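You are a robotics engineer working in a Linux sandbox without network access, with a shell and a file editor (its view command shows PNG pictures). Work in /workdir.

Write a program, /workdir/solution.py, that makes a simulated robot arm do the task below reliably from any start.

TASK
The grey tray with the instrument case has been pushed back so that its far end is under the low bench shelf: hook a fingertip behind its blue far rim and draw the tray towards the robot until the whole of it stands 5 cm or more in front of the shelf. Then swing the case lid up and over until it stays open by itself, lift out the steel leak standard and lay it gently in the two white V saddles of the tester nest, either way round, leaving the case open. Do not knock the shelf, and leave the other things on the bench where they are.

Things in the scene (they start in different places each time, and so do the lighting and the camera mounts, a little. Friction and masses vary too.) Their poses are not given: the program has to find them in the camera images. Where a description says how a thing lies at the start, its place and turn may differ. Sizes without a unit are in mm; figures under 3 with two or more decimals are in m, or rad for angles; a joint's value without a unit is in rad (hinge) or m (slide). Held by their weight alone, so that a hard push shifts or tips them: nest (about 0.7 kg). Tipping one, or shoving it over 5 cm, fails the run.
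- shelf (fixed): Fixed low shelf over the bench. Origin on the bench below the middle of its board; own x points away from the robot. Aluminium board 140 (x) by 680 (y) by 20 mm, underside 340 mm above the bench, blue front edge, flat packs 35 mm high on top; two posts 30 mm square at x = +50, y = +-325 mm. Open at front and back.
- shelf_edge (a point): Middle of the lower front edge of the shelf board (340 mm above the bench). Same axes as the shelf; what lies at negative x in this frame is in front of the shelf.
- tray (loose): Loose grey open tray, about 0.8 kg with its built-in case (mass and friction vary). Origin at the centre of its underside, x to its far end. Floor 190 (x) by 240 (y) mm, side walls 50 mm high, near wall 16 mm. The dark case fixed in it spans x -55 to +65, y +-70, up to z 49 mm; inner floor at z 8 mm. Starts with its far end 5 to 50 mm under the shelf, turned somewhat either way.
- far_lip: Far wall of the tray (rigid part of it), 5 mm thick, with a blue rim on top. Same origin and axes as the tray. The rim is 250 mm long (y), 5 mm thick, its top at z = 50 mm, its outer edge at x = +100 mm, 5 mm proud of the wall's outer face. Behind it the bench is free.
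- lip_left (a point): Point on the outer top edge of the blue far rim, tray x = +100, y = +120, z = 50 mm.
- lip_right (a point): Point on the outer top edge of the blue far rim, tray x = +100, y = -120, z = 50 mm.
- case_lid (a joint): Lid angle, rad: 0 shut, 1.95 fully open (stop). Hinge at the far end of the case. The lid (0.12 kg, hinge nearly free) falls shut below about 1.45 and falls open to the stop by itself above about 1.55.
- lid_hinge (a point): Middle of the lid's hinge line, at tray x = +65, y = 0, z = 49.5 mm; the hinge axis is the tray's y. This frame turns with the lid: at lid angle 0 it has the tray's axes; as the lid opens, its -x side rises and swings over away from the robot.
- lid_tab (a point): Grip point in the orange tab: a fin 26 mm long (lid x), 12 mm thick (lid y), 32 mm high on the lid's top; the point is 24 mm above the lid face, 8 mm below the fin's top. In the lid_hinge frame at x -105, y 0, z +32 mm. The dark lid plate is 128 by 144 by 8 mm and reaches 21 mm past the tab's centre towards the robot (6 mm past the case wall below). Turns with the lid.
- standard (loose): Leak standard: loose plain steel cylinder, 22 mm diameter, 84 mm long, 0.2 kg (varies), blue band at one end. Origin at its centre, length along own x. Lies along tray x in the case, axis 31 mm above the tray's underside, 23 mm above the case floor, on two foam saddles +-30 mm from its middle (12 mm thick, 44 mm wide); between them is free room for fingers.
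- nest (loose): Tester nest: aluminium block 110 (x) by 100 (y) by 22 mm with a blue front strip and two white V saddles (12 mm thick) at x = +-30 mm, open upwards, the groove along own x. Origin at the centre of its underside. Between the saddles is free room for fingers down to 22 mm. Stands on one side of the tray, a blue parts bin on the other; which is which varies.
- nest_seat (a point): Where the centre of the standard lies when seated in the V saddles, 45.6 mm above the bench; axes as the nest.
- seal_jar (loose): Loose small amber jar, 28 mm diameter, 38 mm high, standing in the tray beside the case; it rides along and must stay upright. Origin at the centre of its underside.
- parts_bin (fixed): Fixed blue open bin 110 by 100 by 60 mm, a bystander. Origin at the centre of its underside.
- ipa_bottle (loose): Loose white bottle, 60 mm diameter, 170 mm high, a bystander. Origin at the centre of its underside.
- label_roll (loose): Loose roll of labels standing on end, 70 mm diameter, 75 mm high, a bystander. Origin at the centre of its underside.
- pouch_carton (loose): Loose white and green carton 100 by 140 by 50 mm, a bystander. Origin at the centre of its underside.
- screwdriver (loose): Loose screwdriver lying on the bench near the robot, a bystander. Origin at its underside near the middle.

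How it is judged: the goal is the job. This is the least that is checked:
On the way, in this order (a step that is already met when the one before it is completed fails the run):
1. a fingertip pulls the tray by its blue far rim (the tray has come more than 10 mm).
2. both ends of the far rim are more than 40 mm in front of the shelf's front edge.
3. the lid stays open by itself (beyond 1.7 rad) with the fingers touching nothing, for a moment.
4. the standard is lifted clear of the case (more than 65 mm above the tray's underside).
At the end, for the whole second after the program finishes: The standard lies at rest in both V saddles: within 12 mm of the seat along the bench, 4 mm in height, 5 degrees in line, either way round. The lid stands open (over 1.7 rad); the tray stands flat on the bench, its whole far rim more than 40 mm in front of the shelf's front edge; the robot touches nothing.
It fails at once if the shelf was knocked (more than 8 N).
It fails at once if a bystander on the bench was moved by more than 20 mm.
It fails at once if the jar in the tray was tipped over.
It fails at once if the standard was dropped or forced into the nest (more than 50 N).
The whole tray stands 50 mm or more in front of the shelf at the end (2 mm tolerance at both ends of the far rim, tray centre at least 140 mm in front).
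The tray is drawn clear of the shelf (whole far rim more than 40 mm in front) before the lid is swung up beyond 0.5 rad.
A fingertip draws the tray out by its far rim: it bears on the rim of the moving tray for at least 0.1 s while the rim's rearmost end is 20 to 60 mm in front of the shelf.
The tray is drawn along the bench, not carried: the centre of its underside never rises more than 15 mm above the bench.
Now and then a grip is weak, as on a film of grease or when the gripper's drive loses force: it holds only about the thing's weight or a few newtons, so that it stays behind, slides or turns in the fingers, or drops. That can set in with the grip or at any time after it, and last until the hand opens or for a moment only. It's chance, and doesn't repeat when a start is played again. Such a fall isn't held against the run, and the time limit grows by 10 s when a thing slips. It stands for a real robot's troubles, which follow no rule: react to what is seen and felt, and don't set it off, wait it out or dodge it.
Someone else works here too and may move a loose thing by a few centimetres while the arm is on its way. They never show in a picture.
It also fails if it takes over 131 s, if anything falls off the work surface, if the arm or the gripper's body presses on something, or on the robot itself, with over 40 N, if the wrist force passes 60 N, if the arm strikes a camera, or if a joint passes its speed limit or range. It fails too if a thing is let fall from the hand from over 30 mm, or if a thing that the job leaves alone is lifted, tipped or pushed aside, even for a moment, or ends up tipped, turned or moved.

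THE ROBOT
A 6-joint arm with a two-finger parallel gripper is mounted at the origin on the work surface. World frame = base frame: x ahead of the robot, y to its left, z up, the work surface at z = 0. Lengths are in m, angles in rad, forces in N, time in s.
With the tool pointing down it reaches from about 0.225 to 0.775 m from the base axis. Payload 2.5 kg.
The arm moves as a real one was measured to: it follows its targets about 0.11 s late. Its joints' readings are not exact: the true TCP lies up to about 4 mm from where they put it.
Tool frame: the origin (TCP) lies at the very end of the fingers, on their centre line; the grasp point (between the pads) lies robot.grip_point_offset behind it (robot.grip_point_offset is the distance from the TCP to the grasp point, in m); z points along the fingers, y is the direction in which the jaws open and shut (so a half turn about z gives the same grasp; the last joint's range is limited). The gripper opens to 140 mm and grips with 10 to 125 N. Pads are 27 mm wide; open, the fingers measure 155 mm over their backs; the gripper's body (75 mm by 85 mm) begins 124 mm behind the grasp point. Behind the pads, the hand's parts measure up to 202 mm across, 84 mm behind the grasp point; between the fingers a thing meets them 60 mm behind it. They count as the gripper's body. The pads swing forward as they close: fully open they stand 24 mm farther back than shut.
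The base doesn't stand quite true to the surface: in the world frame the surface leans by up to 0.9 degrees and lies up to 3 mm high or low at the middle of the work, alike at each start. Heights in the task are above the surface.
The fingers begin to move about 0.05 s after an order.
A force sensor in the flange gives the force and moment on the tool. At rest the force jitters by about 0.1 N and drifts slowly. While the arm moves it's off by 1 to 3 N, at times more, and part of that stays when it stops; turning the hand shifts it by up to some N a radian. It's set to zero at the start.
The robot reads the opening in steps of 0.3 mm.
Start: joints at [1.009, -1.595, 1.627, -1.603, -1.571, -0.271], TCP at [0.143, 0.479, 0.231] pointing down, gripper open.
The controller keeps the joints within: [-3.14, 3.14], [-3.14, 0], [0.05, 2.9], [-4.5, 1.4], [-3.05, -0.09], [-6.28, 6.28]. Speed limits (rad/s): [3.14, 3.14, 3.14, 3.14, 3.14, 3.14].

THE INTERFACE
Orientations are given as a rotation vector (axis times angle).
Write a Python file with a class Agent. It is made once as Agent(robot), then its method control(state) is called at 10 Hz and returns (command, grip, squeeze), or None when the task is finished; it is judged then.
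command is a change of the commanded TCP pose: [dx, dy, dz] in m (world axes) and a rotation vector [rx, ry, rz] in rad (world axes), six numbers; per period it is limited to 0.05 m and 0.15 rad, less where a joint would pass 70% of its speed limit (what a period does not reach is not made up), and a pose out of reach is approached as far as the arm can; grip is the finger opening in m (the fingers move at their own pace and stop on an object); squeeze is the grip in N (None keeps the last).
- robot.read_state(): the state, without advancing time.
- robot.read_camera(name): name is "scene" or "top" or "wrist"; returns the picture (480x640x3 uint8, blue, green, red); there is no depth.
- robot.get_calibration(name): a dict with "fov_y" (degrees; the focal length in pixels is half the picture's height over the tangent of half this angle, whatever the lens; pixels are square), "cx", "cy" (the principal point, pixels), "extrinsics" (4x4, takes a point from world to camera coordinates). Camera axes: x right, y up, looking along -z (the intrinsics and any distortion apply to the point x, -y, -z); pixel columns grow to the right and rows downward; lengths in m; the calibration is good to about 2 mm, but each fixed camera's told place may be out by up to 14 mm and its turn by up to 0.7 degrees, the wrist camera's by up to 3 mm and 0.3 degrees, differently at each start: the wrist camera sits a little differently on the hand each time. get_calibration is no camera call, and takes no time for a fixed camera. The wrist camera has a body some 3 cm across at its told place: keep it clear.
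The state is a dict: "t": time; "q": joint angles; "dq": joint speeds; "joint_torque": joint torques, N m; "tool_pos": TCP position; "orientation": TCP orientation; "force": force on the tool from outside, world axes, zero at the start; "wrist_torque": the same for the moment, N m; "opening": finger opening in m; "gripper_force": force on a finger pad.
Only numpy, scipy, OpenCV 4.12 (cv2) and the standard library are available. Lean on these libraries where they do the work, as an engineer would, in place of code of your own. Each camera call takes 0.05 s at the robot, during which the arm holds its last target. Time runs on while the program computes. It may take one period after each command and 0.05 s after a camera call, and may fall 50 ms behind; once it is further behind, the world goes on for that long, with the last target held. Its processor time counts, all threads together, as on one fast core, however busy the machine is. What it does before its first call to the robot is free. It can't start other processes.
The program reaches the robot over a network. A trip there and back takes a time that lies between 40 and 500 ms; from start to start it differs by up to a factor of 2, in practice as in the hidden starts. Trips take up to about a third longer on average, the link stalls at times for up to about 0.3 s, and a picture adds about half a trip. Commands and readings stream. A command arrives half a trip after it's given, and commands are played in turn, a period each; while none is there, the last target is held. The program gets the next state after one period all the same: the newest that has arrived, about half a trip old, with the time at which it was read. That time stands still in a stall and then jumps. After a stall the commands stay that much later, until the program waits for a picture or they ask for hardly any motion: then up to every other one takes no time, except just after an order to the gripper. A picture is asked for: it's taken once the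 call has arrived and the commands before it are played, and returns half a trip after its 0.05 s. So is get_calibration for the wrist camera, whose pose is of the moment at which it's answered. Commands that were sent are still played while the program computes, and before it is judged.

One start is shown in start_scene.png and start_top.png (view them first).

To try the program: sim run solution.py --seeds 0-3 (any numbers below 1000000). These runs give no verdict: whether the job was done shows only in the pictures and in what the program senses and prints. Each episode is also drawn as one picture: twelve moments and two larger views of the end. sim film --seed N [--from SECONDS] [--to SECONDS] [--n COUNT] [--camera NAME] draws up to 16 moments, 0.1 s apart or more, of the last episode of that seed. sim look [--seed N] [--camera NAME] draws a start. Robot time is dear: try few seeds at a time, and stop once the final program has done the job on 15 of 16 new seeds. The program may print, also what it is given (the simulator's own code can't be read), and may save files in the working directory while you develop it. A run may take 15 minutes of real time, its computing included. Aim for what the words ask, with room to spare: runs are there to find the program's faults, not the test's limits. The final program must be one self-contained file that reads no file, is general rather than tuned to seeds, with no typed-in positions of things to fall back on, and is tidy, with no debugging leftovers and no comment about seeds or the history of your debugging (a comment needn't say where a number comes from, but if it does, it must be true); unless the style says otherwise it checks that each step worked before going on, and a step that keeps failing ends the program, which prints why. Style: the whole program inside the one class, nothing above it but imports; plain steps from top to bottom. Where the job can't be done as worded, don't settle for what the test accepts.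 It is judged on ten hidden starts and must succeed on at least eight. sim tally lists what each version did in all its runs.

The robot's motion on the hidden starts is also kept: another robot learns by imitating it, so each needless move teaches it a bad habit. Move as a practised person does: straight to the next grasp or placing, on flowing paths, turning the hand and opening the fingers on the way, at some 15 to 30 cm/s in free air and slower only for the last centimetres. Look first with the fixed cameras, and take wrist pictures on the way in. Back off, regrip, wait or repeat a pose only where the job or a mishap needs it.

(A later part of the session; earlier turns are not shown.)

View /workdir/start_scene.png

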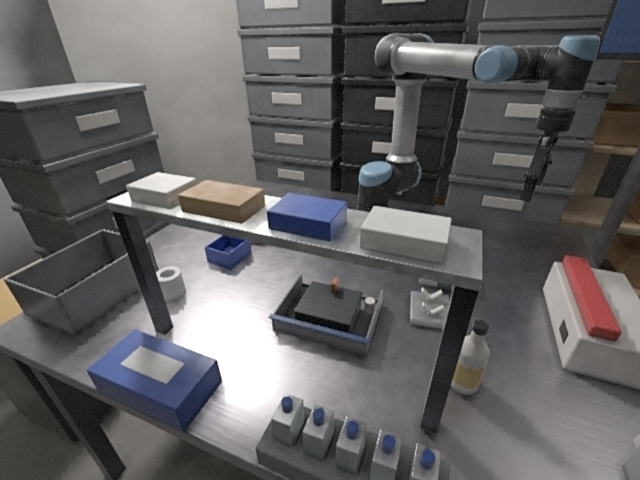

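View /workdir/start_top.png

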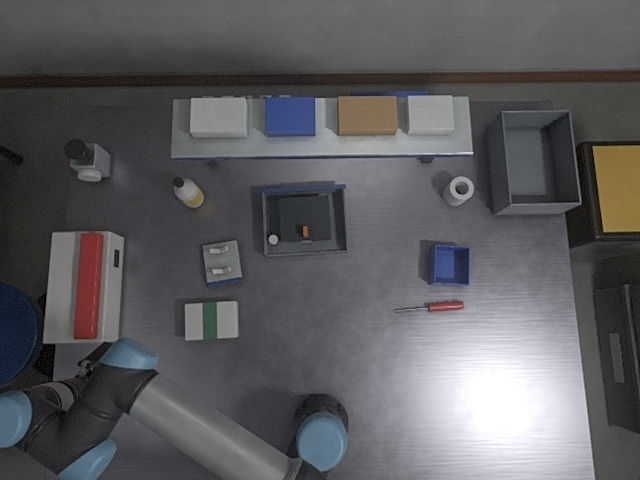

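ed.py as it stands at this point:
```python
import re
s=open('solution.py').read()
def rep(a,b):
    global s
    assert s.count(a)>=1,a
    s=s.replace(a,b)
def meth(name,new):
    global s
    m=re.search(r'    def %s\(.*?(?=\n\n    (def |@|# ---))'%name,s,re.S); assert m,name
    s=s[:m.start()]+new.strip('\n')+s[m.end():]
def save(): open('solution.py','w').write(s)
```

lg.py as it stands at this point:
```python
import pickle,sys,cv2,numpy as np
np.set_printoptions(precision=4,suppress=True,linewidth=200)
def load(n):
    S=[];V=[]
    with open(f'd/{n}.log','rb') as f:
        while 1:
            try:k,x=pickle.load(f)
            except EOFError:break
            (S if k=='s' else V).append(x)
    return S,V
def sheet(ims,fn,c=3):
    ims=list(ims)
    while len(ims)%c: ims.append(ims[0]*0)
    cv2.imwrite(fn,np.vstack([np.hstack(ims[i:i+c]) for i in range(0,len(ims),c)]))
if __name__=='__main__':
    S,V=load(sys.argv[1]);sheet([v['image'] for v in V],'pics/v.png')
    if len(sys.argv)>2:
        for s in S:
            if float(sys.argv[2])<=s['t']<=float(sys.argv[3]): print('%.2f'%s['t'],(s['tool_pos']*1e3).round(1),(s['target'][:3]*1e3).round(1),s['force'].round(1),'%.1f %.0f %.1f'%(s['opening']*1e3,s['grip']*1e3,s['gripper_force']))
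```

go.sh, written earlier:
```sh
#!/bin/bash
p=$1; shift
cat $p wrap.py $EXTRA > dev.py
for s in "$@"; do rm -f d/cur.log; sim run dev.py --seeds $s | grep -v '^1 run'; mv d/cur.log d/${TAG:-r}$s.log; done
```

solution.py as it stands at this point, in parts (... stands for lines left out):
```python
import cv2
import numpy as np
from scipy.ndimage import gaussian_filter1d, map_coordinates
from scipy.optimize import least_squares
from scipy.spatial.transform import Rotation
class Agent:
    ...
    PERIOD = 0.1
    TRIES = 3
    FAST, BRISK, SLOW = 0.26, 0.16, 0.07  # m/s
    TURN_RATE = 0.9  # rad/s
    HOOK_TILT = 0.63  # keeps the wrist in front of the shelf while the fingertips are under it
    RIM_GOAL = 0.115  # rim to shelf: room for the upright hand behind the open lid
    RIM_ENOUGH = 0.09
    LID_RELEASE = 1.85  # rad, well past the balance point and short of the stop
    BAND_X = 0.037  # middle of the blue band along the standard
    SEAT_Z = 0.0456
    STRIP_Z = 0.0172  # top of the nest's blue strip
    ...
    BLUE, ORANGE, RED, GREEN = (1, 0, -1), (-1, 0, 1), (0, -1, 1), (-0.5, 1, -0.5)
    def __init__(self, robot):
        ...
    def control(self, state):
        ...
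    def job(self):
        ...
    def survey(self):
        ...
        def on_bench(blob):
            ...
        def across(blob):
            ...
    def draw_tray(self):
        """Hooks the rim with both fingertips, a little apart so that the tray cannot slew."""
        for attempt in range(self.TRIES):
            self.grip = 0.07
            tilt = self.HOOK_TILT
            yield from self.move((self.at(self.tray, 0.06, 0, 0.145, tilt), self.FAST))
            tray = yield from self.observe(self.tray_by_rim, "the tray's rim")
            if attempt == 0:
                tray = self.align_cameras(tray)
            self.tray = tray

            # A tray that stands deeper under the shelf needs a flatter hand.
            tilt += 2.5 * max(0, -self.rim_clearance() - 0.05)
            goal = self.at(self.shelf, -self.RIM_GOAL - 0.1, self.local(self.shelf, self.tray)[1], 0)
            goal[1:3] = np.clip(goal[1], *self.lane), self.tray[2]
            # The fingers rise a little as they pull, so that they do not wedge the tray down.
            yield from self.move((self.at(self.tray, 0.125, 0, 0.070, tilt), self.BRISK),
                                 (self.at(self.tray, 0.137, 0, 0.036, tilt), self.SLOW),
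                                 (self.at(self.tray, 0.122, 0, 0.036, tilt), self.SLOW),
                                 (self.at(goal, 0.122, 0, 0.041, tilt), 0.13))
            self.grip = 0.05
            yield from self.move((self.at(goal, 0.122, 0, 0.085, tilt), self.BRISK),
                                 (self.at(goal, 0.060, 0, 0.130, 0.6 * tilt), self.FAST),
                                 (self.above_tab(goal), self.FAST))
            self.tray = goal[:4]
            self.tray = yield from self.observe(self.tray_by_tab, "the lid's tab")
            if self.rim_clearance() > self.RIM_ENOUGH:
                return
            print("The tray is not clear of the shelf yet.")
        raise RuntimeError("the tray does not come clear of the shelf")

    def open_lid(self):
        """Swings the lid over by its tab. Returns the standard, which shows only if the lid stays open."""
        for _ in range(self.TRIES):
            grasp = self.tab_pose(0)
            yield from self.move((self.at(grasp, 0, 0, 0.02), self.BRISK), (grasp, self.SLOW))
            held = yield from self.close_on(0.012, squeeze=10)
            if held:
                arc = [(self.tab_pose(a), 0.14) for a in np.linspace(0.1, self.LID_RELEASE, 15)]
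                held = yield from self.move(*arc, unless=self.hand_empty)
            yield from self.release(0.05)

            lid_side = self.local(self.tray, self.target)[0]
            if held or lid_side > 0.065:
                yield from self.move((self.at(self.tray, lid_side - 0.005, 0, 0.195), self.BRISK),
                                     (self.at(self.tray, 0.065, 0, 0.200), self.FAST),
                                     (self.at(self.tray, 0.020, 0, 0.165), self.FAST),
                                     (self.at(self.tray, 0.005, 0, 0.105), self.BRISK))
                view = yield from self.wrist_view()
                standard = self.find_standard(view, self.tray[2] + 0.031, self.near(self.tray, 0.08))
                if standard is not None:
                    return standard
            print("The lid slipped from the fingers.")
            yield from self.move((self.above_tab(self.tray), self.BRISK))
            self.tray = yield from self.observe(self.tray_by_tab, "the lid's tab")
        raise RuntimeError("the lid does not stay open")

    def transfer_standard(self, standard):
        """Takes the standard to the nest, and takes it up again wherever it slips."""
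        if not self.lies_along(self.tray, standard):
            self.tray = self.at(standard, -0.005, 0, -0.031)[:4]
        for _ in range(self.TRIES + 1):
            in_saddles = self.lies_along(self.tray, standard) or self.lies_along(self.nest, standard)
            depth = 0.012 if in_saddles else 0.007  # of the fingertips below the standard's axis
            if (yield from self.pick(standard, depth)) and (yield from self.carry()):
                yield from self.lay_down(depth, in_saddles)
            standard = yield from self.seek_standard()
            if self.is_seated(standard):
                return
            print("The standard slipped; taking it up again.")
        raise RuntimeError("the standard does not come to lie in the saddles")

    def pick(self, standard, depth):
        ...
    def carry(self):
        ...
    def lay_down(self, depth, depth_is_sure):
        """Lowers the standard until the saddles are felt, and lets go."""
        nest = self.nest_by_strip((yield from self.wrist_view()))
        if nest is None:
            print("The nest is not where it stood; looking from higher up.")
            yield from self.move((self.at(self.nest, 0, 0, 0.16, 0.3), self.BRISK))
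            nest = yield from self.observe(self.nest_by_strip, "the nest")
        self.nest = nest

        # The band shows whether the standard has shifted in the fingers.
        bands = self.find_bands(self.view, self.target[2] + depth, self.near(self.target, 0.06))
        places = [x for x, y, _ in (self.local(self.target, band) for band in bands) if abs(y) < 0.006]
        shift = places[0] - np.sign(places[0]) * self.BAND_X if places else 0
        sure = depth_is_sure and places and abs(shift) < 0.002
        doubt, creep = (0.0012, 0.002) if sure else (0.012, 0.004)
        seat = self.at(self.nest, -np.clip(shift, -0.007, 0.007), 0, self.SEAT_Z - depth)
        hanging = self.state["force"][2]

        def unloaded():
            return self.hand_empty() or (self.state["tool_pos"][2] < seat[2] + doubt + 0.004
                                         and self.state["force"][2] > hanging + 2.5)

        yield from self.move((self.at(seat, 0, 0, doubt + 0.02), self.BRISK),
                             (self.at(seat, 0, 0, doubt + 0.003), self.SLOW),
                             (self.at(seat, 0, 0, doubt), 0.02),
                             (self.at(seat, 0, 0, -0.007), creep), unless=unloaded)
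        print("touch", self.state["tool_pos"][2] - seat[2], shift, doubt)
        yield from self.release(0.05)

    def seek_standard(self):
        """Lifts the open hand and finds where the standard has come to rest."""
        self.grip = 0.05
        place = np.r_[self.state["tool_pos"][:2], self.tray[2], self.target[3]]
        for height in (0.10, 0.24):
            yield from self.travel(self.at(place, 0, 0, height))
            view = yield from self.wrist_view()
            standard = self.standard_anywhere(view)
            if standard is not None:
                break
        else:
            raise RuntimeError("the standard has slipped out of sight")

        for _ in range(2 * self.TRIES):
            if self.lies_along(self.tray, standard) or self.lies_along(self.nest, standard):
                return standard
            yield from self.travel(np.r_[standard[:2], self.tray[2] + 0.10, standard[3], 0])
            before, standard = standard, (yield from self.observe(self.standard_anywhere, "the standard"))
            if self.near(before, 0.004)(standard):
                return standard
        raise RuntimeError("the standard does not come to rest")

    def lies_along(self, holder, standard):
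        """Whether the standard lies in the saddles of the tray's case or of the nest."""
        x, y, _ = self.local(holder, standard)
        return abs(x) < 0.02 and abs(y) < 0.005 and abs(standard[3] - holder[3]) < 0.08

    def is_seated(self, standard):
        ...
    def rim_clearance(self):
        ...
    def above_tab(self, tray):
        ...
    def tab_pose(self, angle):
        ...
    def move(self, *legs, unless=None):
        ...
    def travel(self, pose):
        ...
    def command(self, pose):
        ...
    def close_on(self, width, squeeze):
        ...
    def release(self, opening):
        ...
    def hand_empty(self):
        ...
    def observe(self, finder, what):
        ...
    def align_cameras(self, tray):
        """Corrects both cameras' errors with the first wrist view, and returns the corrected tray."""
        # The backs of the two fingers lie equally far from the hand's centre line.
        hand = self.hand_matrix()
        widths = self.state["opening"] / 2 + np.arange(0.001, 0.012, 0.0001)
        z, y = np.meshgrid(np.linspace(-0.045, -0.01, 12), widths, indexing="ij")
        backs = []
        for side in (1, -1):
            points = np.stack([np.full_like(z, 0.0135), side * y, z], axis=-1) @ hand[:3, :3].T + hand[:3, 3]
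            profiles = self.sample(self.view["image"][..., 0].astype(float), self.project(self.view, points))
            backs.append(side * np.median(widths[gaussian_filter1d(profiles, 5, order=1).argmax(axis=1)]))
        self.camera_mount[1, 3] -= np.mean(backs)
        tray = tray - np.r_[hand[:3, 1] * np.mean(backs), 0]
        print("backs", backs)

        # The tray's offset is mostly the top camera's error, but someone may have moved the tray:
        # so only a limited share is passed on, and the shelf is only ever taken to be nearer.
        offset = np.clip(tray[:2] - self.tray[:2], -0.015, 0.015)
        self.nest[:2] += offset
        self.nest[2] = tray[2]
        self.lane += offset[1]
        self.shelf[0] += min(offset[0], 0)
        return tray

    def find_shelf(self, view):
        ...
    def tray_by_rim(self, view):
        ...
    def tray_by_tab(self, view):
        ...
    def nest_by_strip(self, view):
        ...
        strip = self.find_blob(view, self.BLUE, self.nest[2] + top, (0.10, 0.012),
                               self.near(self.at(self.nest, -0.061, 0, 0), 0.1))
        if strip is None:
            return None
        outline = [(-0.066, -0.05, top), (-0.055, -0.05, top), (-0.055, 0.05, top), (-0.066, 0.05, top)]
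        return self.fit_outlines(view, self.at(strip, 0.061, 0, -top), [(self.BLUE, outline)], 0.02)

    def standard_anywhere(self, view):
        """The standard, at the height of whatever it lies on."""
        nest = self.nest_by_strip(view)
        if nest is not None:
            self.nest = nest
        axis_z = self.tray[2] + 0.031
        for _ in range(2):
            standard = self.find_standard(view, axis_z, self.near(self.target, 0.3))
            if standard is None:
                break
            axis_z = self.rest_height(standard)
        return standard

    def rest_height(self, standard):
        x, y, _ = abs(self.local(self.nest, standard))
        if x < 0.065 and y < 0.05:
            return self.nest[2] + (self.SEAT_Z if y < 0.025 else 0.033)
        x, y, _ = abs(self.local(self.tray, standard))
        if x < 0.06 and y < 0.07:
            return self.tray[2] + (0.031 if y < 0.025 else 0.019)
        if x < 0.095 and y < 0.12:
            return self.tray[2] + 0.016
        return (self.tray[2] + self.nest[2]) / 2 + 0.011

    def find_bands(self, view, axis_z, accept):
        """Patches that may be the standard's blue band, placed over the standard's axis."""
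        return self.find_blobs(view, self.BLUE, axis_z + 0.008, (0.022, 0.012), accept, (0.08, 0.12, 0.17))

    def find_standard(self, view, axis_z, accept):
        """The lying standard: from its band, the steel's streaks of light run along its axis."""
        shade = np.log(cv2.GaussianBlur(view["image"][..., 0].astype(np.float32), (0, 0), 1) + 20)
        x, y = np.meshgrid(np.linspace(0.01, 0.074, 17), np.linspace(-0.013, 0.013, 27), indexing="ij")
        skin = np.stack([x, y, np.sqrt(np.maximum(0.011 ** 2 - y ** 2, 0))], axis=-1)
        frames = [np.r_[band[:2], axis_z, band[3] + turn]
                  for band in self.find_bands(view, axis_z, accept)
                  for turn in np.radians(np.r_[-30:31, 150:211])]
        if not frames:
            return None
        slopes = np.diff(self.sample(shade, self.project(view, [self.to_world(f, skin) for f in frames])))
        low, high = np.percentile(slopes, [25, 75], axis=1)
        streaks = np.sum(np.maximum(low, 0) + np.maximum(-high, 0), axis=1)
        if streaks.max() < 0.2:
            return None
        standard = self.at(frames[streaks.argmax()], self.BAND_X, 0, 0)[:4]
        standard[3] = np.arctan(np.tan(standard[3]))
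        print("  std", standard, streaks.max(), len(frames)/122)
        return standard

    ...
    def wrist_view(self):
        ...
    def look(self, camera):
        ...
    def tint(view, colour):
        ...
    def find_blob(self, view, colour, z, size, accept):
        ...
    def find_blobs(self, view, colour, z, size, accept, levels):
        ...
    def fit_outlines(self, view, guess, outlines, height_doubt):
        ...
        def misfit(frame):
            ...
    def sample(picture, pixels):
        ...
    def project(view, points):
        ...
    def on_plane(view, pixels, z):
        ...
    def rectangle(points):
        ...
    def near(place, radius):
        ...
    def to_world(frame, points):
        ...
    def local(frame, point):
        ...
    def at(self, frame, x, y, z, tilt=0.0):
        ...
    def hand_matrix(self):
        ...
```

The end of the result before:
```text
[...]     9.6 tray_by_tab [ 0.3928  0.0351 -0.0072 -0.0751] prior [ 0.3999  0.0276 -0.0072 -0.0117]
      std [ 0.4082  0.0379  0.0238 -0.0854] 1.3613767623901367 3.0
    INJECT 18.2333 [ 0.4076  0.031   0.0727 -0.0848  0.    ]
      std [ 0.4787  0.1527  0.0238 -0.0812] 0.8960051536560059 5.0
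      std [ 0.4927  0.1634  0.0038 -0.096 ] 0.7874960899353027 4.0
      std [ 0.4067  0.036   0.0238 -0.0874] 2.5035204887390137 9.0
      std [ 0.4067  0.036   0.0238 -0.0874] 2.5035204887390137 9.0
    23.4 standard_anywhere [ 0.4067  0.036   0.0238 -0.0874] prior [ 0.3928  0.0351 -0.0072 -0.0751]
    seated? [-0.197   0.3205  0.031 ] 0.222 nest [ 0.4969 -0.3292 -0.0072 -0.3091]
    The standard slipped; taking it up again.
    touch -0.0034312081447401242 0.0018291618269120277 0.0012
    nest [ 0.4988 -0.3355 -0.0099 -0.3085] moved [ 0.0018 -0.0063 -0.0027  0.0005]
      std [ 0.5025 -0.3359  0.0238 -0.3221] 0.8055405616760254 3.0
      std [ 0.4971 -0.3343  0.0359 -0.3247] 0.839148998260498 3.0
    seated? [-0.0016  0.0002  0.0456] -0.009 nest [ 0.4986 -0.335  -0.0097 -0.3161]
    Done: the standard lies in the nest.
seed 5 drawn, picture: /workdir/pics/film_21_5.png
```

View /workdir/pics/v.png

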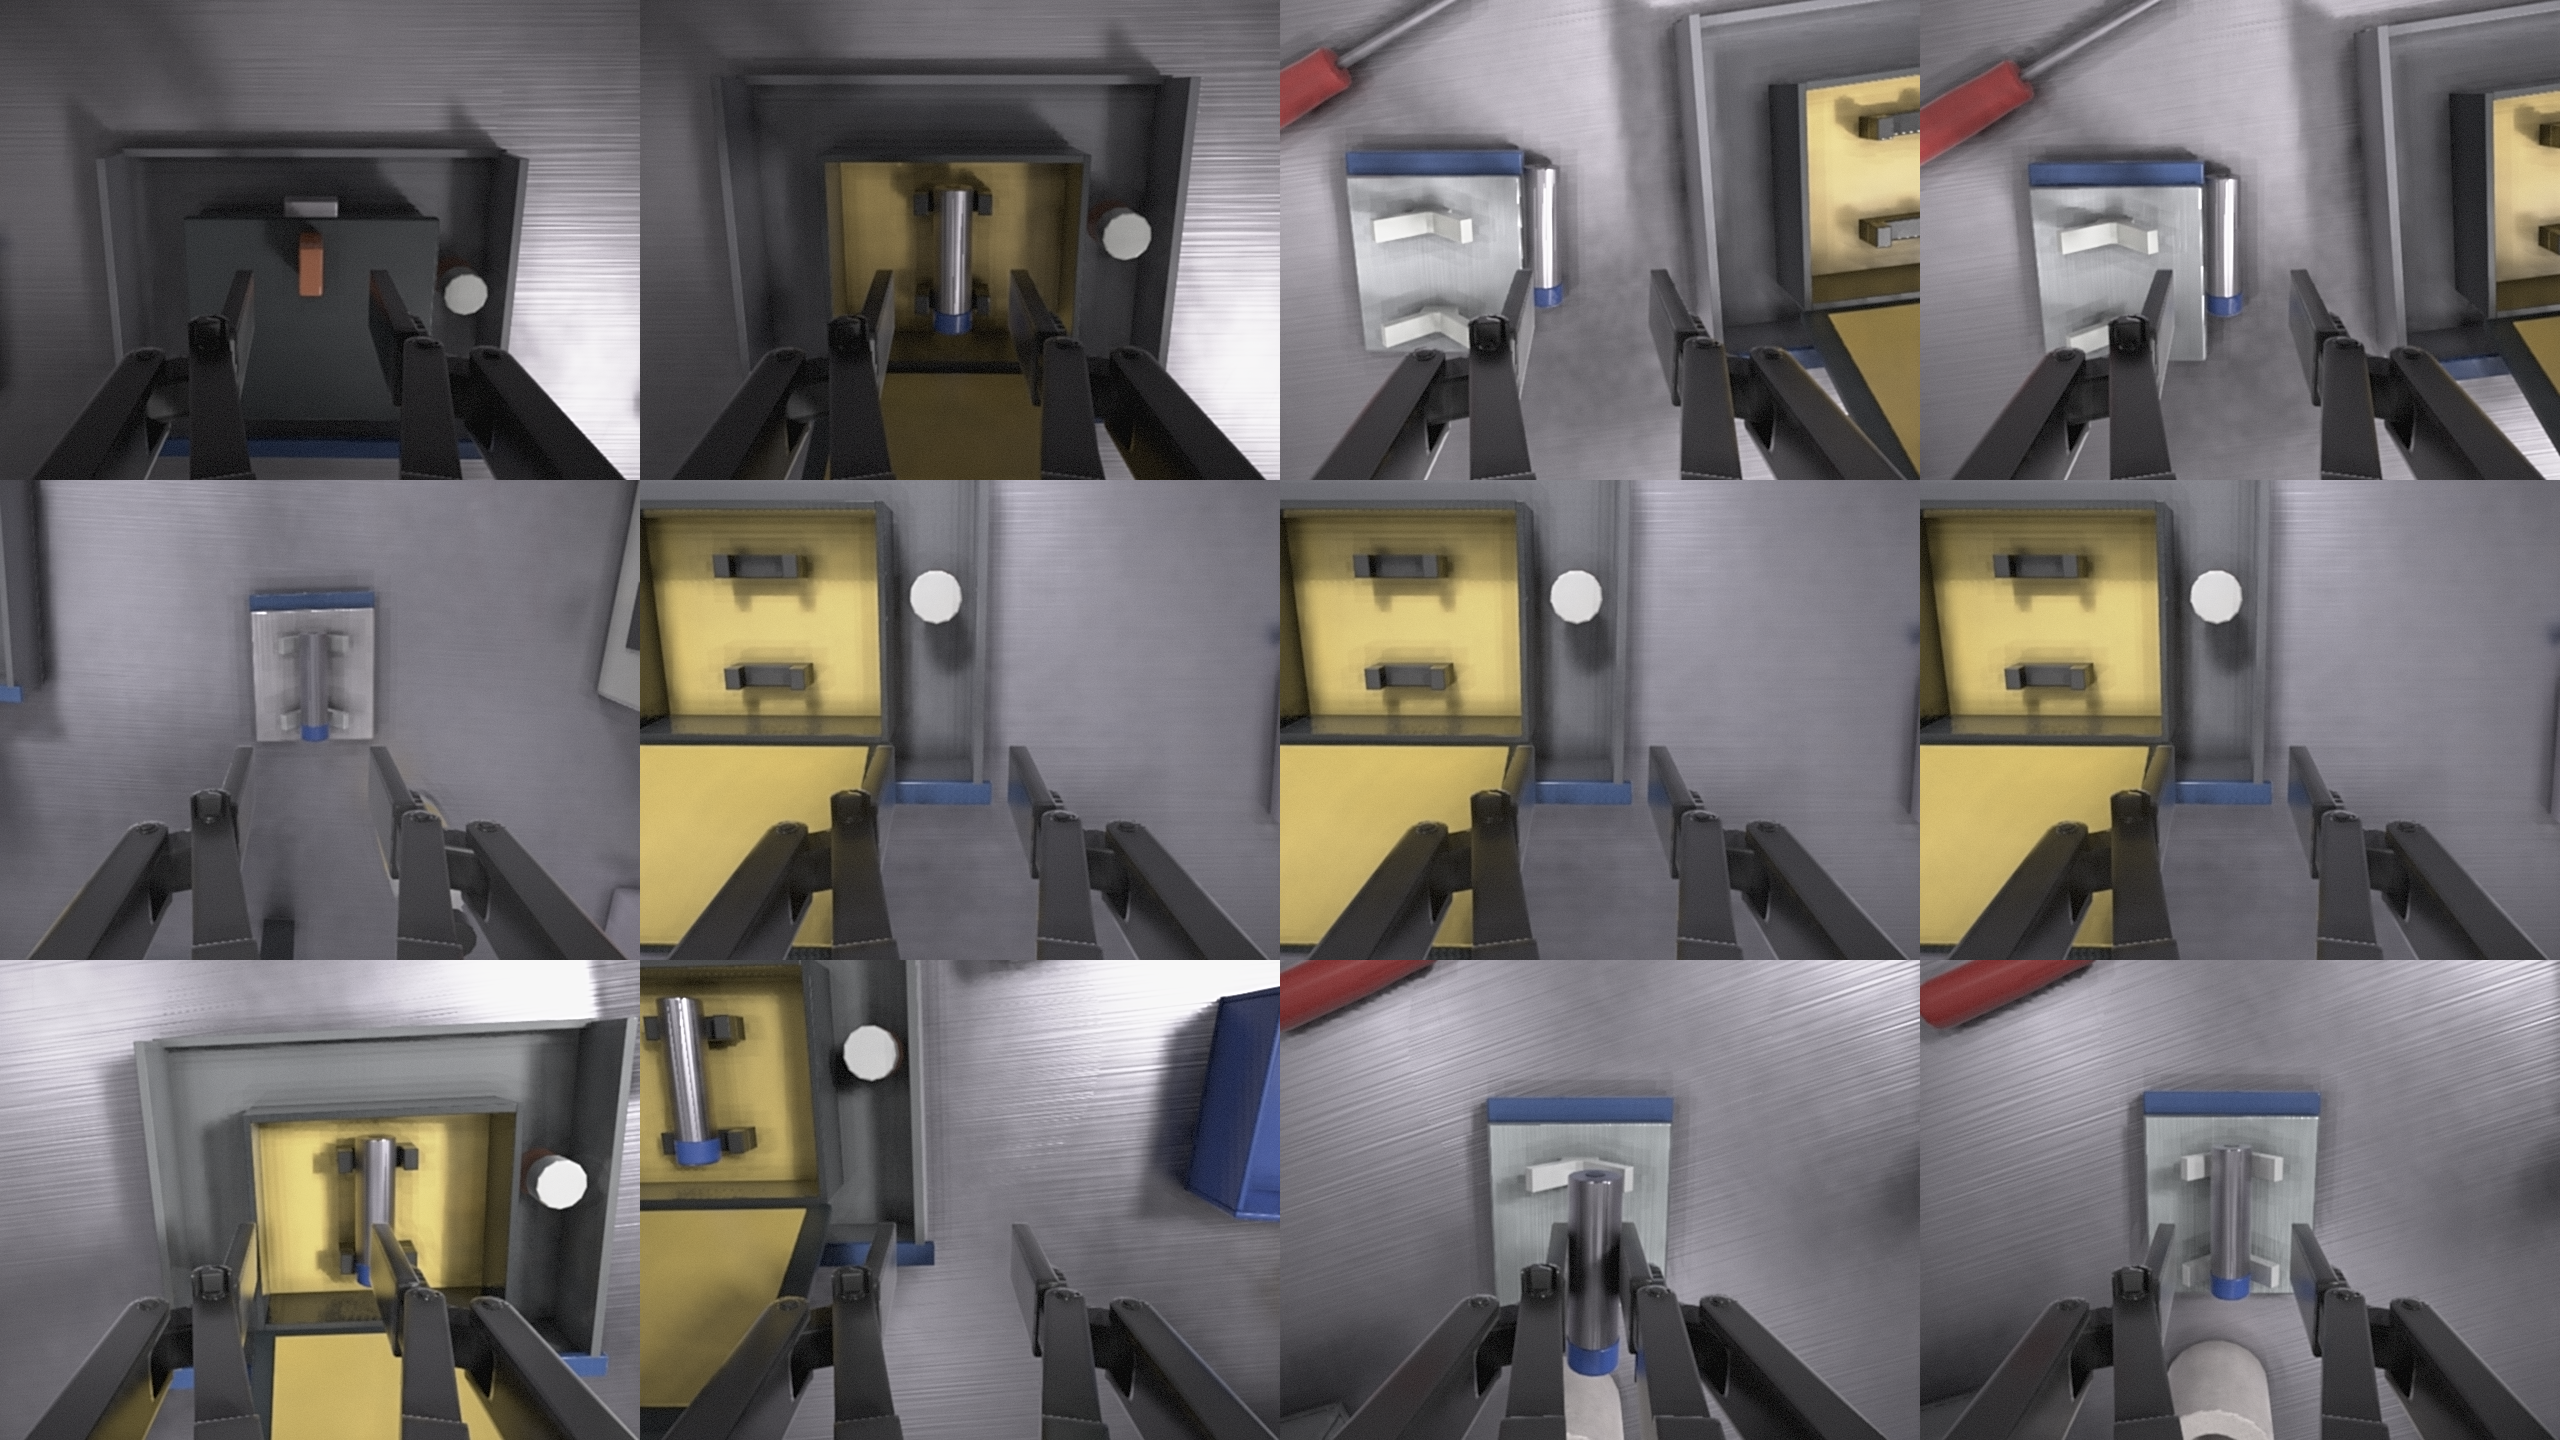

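```bash
cd /workdir; cat > e3.py <<'E'
from ed import *
rep("self.grip = 0.07","self.grip = 0.10")
rep("0.125, 0, 0.070, tilt","0.129, 0, 0.065, tilt");rep("0.137, 0, 0.036, tilt","0.141, 0, 0.031, tilt")
rep("0.122, 0, 0.036, tilt","0.126, 0, 0.031, tilt");rep("0.122, 0, 0.041, tilt","0.126, 0, 0.036, tilt");rep("0.122, 0, 0.085, tilt","0.126, 0, 0.085, tilt")
rep("np.linspace(-0.045, -0.01, 12)","np.linspace(-0.05, -0.018, 12)")
rep("a little apart so","set apart so")
rep('''        if not self.lies_along(self.tray, standard):
            self.tray = self.at(standard, -0.005, 0, -0.031)[:4]
        for _ in range(self.TRIES + 1):
''','''        self.tray = self.at(standard, -0.005, 0, -0.031)[:4]
        for _ in range(self.TRIES + 1):
''')
rep('''            depth = 0.012 if''','''            if not in_saddles:
                standard = yield from self.make_room(standard)
            depth = 0.012 if''')
rep('''    def lies_along(self''','''    def make_room(self, standard):
        """If a fallen standard lies against a wall, takes it by its ends and sets it down clear."""
        def free(xs, ys):
            points = [(x, y, 0) for x in np.linspace(*xs, 8) for y in np.linspace(*ys, 8)]
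            return self.ground(self.to_world(standard, points)) < standard[2] - 0.004

        sides = [side for side in (1, -1) if free((-0.015, 0.015), (0.012 * side, 0.028 * side))]
        if not sides or self.local(self.shelf, standard)[0] > -0.08:
            raise RuntimeError("the standard has fallen where the fingers cannot reach it")
        if len(sides) == 1:
            side = sides[0]
            if not all(free((0.044 * end, 0.062 * end), (-0.005 * side, 0.022 * side)) for end in (1, -1)):
                raise RuntimeError("the standard has fallen into a corner")
            # Turned so that the camera is on the free side; this wide open, the pads stand 8 mm back.
            grasp = self.at(standard, 0, 0.007 * side, -0.013) - [0, 0, 0, side * np.pi / 2, 0]
            self.grip = 0.105
            yield from self.move((self.at(grasp, 0, 0, 0.07), self.BRISK), (grasp, self.SLOW))
            if (yield from self.close_on(0.084, squeeze=20)):
                yield from self.move((self.at(grasp, -0.014, 0, 0.004), self.SLOW),
                                     (self.at(grasp, -0.028, 0, 0.001), self.SLOW))
            yield from self.release(0.105)
            yield from self.travel(self.at(standard, 0, 0.028 * side, 0.09))
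            standard = yield from self.observe(self.standard_anywhere, "the standard")
            if not free((-0.015, 0.015), (-0.028, 0.028)):
                raise RuntimeError("the standard does not come away from the wall")
        self.grip = 0.036
        return standard

    def lies_along(self''')
meth('standard_anywhere','''
    def standard_anywhere(self, view):
        """The standard, at the height of whatever it lies on."""
        nest = self.nest_by_strip(view)
        if nest is not None:
            self.nest = nest

        def not_rim_or_strip(blob):
            pixel = self.project(view, [blob[:3]])
            for frame, x, half, z in ((self.tray, 0.094, 0.135, 0.05), (self.nest, -0.061, 0.052, self.STRIP_Z)):
                place = self.local(frame, self.on_plane(view, pixel, frame[2] + z)[0])
                if abs(place[0] - x) < 0.01 and abs(place[1]) < half:
                    return False
            return True

        seated = self.find_standard(view, self.nest[2] + self.SEAT_Z, self.near(self.nest, 0.05), 0)
        if seated is not None and self.lies_along(self.nest, seated):
            return seated
        standard = self.find_standard(view, self.tray[2] + 0.025, not_rim_or_strip)
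        if standard is None:
            return None
        axis = self.to_world(standard, np.linspace((-0.03, 0, 0), (0.03, 0, 0), 9))
        return self.find_standard(view, self.ground(axis) + 0.011, not_rim_or_strip)
''')
meth('rest_height','''
    def ground(self, points):
        """The height of the highest part of the bench, tray or nest under these points."""
        # Blocks, mirrored in y, in mm: from x, to x, from y, to y, top.
        tray = [(-95, 100, 0, 120, 5), (-95, 100, 115, 120, 50), (-55, 65, 0, 70, 8), (-55, 65, 66, 70, 49),
                (-55, -51, 0, 70, 49), (61, 125, 0, 72, 170), (-31, -19, 0, 22, 20), (29, 41, 0, 22, 20)]
        nest = [(-66, 55, 0, 50, 22), (-36, -24, 0, 25, 34.6), (24, 36, 0, 25, 34.6)]
        right, left = sorted((self.tray, self.nest), key=lambda frame: frame[1])
        tops = [np.interp(points[:, 1].mean(), (right[1], left[1]), (right[2], left[2]))]
        for frame, blocks in ((self.tray, tray), (self.nest, nest)):
            x, y, _ = 1000 * np.transpose([self.local(frame, point) for point in points])
            tops += [frame[2] + top / 1000 for x0, x1, y0, y1, top in blocks
                     if np.any((x0 <= x) & (x <= x1) & (y0 <= abs(y)) & (abs(y) <= y1))]
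        return max(tops)
''')
rep("def find_standard(self, view, axis_z, accept):","def find_standard(self, view, axis_z, accept, least_streaks=0.1):")
rep("streaks.max() < 0.2","streaks.max() < least_streaks")
rep("(0.10, 0.24)","(0.10, 0.22)")
rep("(0.0012, 0.002) if sure","(0.002, 0.0025) if sure")
rep("abs(shift) < 0.002","abs(shift) < 0.0025")
save()
E
python3 e3.py
cat > g4.py <<'E'
from lg import *
from solution import *
A=Agent(None)
for n,tr,ne in(('i4',[.4494,-.0249,-.007,-.026],[.523,.3256,-.0026,.08]),('i5',[.403,.038,-.007,-.085],[.497,-.33,-.007,-.31]),('i3',[.4107,-.0078,-.005,-.014],[.4293,-.28,-.0067,-.15])):
    for v in load(n)[1][4:]:
        A.tray=np.array(tr);A.nest=np.array(ne);A.target=v['target'];print(n,v['t'],A.standard_anywhere(v))
E
python3 g4.py
```

```text
i4 18.025 None
  std [ 0.4569 -0.0251  0.018  -0.0189] 1.2157301902770996 3.0
  std [ 0.4543 -0.0249  0.024  -0.0264] 1.214754581451416 3.0
i4 24.2833 [ 0.4543 -0.0249  0.024  -0.0264]
i4 29.225 None
  std [0.5245 0.3251 0.0428 0.0887] 0.14578723907470703 3.0
i4 30.675 [0.5245 0.3251 0.0428 0.0887]
  std [0.5244 0.3252 0.0431 0.0822] 0.33270835876464844 3.0
i4 32.7083 [0.5244 0.3252 0.0431 0.0822]
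i4 35.7917 None
i4 36.55 None
i4 37.2667 None
i5 21.05 None
  std [ 0.4074  0.0333  0.018  -0.0874] 2.453573703765869 3.0
  std [ 0.4067  0.0361  0.024  -0.0874] 2.502434730529785 3.0
i5 23.4417 [ 0.4067  0.0361  0.024  -0.0874]
i5 29.3667 None
  std [ 0.4971 -0.3343  0.0359 -0.3247] 0.8396115303039551 3.0
i5 34.9167 [ 0.4971 -0.3343  0.0359 -0.3247]
i3 16.4583 None
  std [ 0.4184 -0.0076  0.02   -0.0142] 2.0979905128479004 3.0
  std [ 0.4158 -0.0078  0.026  -0.0142] 2.0465128421783447 3.0
i3 22.825 [ 0.4158 -0.0078  0.026  -0.0142]
  std [ 0.4149 -0.2113  0.02   -0.1522] 1.422600269317627 3.0
  std [ 0.4203 -0.2132  0.0052 -0.15  ] 1.4142441749572754 3.0
i3 28.3667 [ 0.4203 -0.2132  0.0052 -0.15  ]
  std [ 0.414  -0.2149  0.02   -0.151 ] 2.084338665008545 3.0
  std [ 0.42   -0.2161  0.0047 -0.1395] 2.029191017150879 3.0
i3 29.8 [ 0.42   -0.2161  0.0047 -0.1395]
```

```bash
cd /workdir; cat > e4.py <<'E'
from ed import *
meth('find_standard','''
    def standard_in_saddles(self, view, seat, play):
        """The standard, if its centre lies within `play` of a seat."""
        bands = self.find_bands(view, seat[2], self.near(seat, self.BAND_X + play))
        return self.find_standard(view, seat[2], bands, self.near(seat, play))

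    def find_standard(self, view, axis_z, bands, accept=None):
        """The lying standard: from its band, the steel's streaks of light run along its axis."""
        frames = [self.at(np.r_[band[:2], axis_z, band[3] + turn], self.BAND_X, 0, 0)[:4]
                  for band in bands for turn in np.radians(np.r_[-25:26, 155:206])]
        frames = [frame for frame in frames if accept is None or accept(frame)]
        if not frames:
            return None
        shade = np.log(cv2.GaussianBlur(view["image"][..., 0].astype(np.float32), (0, 0), 1) + 20)
        x, y = np.meshgrid(np.linspace(-0.027, 0.037, 17), np.linspace(-0.013, 0.013, 27), indexing="ij")
        skin = np.stack([x, y, np.sqrt(np.maximum(0.011 ** 2 - y ** 2, 0))], axis=-1)
        slopes = np.diff(self.sample(shade, self.project(view, [self.to_world(f, skin) for f in frames])))
        low, high = np.percentile(slopes, [25, 75], axis=1)
        streaks = np.sum(np.maximum(low, 0) + np.maximum(-high, 0), axis=1)
        standard = frames[streaks.argmax()]
        standard[3] = np.arctan(np.tan(standard[3]))
        print("  std", standard, streaks.max())
        return standard if streaks.max() > 0.05 else None
''')
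rep("self.find_standard(view, self.tray[2] + 0.031, self.near(self.tray, 0.08))","self.standard_in_saddles(view, self.at(self.tray, 0.005, 0, 0.031), 0.05)")
rep("self.find_standard(view, self.nest[2] + self.SEAT_Z, self.near(self.nest, 0.05), 0)","self.standard_in_saddles(view, self.at(self.nest, 0, 0, self.SEAT_Z), 0.02)")
rep('''        standard = self.find_standard(view, self.tray[2] + 0.025, not_rim_or_strip)
''','''        standard = at_height(self.tray[2] + 0.025)
''')
rep("self.find_standard(view, self.ground(axis) + 0.011, not_rim_or_strip)","at_height(self.ground(axis) + 0.011)")
rep('''        seated = self.standard_in''','''        def at_height(z):
            return self.find_standard(view, z, self.find_bands(view, z, not_rim_or_strip))

        seated = self.standard_in''')
save()
E
python3 e4.py
inj(){ sed "s/PLAN/$2/" inj.tpl > inj.py; TAG=i EXTRA=inj.py ./go.sh solution.py $1; }
inj 3 "{'carry':12}"; ./go.sh solution.py 5 6 9 10 11
```

```text
seed 3: ran (42.78 s, 0.26 s of it while the program computed)
  peaks (forces smoothed over 0.04 s; joint_speed as a share of its limit): {'wrist_N': 19.58, 'joint_speed': 0.58}; upsets: ['nest was moved 25 mm at 7.4 s']
  printed:
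    shelf [ 0.6189 -0.0413  0.35   -0.0028] tray [ 0.5352 -0.0219  0.     -0.0791] nest [ 0.4423 -0.3131  0.     -0.1501] lane [-0.0767  0.07  ]
    4.5 tray_by_rim [ 0.5355 -0.0105 -0.0049 -0.0903] prior [ 0.5352 -0.0219  0.     -0.0791]
    backs [np.float64(0.0553525), np.float64(-0.0569025)]
    9.7 tray_by_tab [ 0.4037 -0.0106 -0.0049 -0.0008] prior [ 0.404  -0.0093 -0.0049 -0.0028]
      std [ 0.4134 -0.0082  0.0261 -0.0196] 2.0130414962768555
    INJECT 19.0083 [ 0.4251 -0.1502  0.1002 -0.0435  0.    ]
      std [ 0.4072 -0.2112  0.0201 -0.1471] 1.5406436920166016
      std [ 0.4127 -0.2127  0.0041 -0.1529] 1.5173859596252441
      std [ 0.4059 -0.2148  0.0201 -0.1435] 2.0824484825134277
      std [ 0.4123 -0.2158  0.0037 -0.1432] 2.067216396331787
    22.9 standard_anywhere [ 0.4123 -0.2158  0.0037 -0.1432] prior [ 0.4084 -0.0081 -0.0049 -0.0196]
    seated? [-0.0253  0.0616  0.0117] -0.011 nest [ 0.4293 -0.2802 -0.008  -0.1321]
    The standard slipped; taking it up again.
      std [ 0.409  -0.1868  0.0201 -0.1547] 1.4861302375793457
      std [ 0.4147 -0.1874  0.0056 -0.1547] 1.5274724960327148
    31.3 standard_anywhere [ 0.4147 -0.1874  0.0056 -0.1547] prior [ 0.4084 -0.0081 -0.0049 -0.0196]
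    touch -6.480789699721268e-05 -9.0224810088399e-05 0.012
    nest [ 0.4285 -0.2805 -0.0063 -0.1432] moved [-0.0004 -0.001  -0.0007 -0.0087]
      std [ 0.4289 -0.2807  0.0393 -0.1541] 1.5706357955932617
    seated? [-0.0004 -0.0001  0.0456] -0.025 nest [ 0.4293 -0.2807 -0.0063 -0.1294]
    Done: the standard lies in the nest.
seed 3 drawn, picture: /workdir/pics/film_22_3.png
seed 5: ran (27.97 s, 0.07 s of it while the program computed)
  peaks (forces smoothed over 0.04 s; joint_speed as a share of its limit): {'wrist_N': 12.5, 'joint_speed': 0.6}
  printed:
    shelf [ 0.6149  0.0717  0.35   -0.0117] tray [ 0.535   0.0678  0.     -0.1162] nest [ 0.4947 -0.3338  0.     -0.3091] lane [-0.1088  0.0231]
    4.6 tray_by_rim [ 0.537   0.0714 -0.0071 -0.1201] prior [ 0.535   0.0678  0.     -0.1162]
    backs [np.float64(0.0564025), np.float64(-0.0580025)]
    9.9 tray_by_tab [ 0.3951  0.0287 -0.0071 -0.0183] prior [ 0.3999  0.0275 -0.0071 -0.0117]
      std [ 0.4076  0.0323  0.0239 -0.0285] 1.4478039741516113
    touch -0.0034430406574915383 0.0007691717496771527 0.002
    nest [ 0.4985 -0.3356 -0.0097 -0.3118] moved [ 0.0017 -0.0063 -0.0026 -0.0028]
      std [ 0.497  -0.3344  0.0358 -0.323 ] 0.7560734748840332
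    seated? [-0.0017  0.0004  0.0456] -0.011 nest [ 0.4985 -0.3353 -0.0098 -0.3118]
    Done: the standard lies in the nest.
seed 5 drawn, picture: /workdir/pics/film_23_5.png
seed 6: ran (27.66 s, 0.07 s of it while the program computed)
  peaks (forces smoothed over 0.04 s; joint_speed as a share of its limit): {'wrist_N': 11.99, 'joint_speed': 0.58}
  printed:
    shelf [0.6335 0.0308 0.35   0.0021] tray [ 0.5679  0.0251  0.     -0.0382] nest [ 0.4812 -0.3826  0.     -0.0382] lane [-0.1067  0.087 ]
    4.6 tray_by_rim [ 0.5716  0.0296 -0.0037 -0.0456] prior [ 0.5679  0.0251  0.     -0.0382]
    backs [np.float64(0.0562025), np.float64(-0.0570025)]
    10.0 tray_by_tab [ 0.4196  0.0284 -0.0037  0.0028] prior [ 0.4185  0.0297 -0.0037  0.0021]
      std [ 0.4286  0.031   0.0273 -0.0109] 1.0845112800598145
    touch -0.000741937577247144 0.0003090828170473972 0.002
    nest [ 0.483  -0.3815 -0.0093 -0.0474] moved [-0.0019 -0.0038 -0.0056 -0.0092]
      std [ 0.4829 -0.3813  0.0362 -0.0539] 0.5570797920227051
    seated? [-0.0002  0.0003  0.0456] -0.005 nest [ 0.4831 -0.3816 -0.0094 -0.0493]
    Done: the standard lies in the nest.
seed 6 drawn, picture: /workdir/pics/film_24_6.png
seed 9: ran (25.32 s, 0.07 s of it while the program computed)
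  peaks (forces smoothed over 0.04 s; joint_speed as a share of its limit): {'wrist_N': 7.95, 'joint_speed': 0.58}; upsets: ['nest was moved 22 mm at 19.1 s']
  printed:
    shelf [ 0.6569  0.0083  0.35   -0.0083] tray [0.5876 0.0521 0.     0.0937] nest [0.4751 0.3484 0.     0.1606] lane [-0.0694  0.1234]
    4.4 tray_by_rim [ 0.5719  0.0482 -0.004   0.0898] prior [0.5876 0.0521 0.     0.0937]
    backs [np.float64(0.0553025), np.float64(-0.0558025)]
    9.5 tray_by_tab [ 0.4262  0.0472 -0.004   0.0028] prior [ 0.4272  0.0496 -0.004  -0.0083]
      std [ 0.4347  0.05    0.027  -0.014 ] 1.244520902633667
    touch -5.177345221746982e-05 0.0003894950842802461 0.002
    nest [ 0.439   0.3337 -0.0005  0.1688] moved [-0.0212 -0.0111  0.0036  0.0082]
      std [0.4388 0.3345 0.0453 0.1551] 0.39890623092651367
    seated? [-0.0003  0.0005  0.0456] -0.013 nest [ 0.4391  0.334  -0.0003  0.1682]
    Done: the standard lies in the nest.
seed 9 drawn, picture: /workdir/pics/film_25_9.png
seed 10: ran (24.65 s, 0.06 s of it while the program computed)
  peaks (forces smoothed over 0.04 s; joint_speed as a share of its limit): {'wrist_N': 12.42, 'joint_speed': 0.55}
  printed:
    shelf [ 0.6614 -0.0469  0.35   -0.0041] tray [ 0.589  -0.0479  0.      0.076 ] nest [ 0.412  -0.2699  0.      0.2772] lane [-0.0449  0.0828]
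    4.5 tray_by_rim [ 0.5939 -0.0525 -0.0068  0.0714] prior [ 0.589  -0.0479  0.      0.076 ]
    backs [np.float64(0.052102499999999996), np.float64(-0.0590025)]
    9.6 tray_by_tab [ 0.4459 -0.0478 -0.0068  0.0101] prior [ 0.4464 -0.0461 -0.0068 -0.0041]
      std [ 0.4565 -0.0452  0.0242 -0.0018] 1.2476580142974854
    touch 0.0012604864474147284 0.0005933147594570296 0.002
    nest [ 0.4165 -0.278  -0.0112  0.2829] moved [-0.0002 -0.007  -0.0044  0.0056]
      std [ 0.417  -0.277   0.0345  0.2576] 0.41138505935668945
    seated? [0.0006 0.0013 0.0456] -0.018 nest [ 0.4167 -0.2784 -0.0111  0.2758]
    Done: the standard lies in the nest.
seed 10 drawn, picture: /workdir/pics/film_26_10.png
seed 11: ran (31.65 s, 0.13 s of it while the program computed)
  peaks (forces smoothed over 0.04 s; joint_speed as a share of its limit): {'wrist_N': 7.18, 'joint_speed': 0.61}
  printed:
    shelf [ 0.6032  0.0906  0.35   -0.0006] tray [ 0.5217  0.1061  0.     -0.0921] nest [ 0.4801 -0.3713  0.      0.04  ] lane [-0.052   0.0699]
    4.5 tray_by_rim [ 0.5426  0.1031 -0.0041 -0.0999] prior [ 0.5217  0.1061  0.     -0.0921]
    backs [np.float64(0.0545025), np.float64(-0.055552500000000005)]
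    9.9 tray_by_tab [ 0.3894  0.0686 -0.0041  0.0065] prior [ 0.3882  0.0674 -0.0041 -0.0006]
      std [ 0.4024  0.0742  0.0269 -0.003 ] 1.3613972663879395
      std [ 0.405   0.0742  0.0209 -0.0032] 1.3837604522705078
      std [ 0.4023  0.074   0.0269 -0.002 ] 1.4069080352783203
    seated? [-0.0748  0.4512  0.031 ] -0.042 nest [ 0.4951 -0.3738 -0.0041  0.04  ]
    The standard slipped; taking it up again.
    touch 0.00027074341885422945 0.00013376737534857852 0.002
    nest [ 0.4983 -0.3727 -0.0112  0.0299] moved [ 0.0032  0.0011 -0.0071 -0.0101]
      std [ 0.4984 -0.3727  0.0343  0.0268] 0.6564745903015137
    seated? [ 0.0003 -0.0005  0.0456] -0.005 nest [ 0.4981 -0.3722 -0.0113  0.0315]
    Done: the standard lies in the nest.
seed 11 drawn, picture: /workdir/pics/film_27_11.png
```

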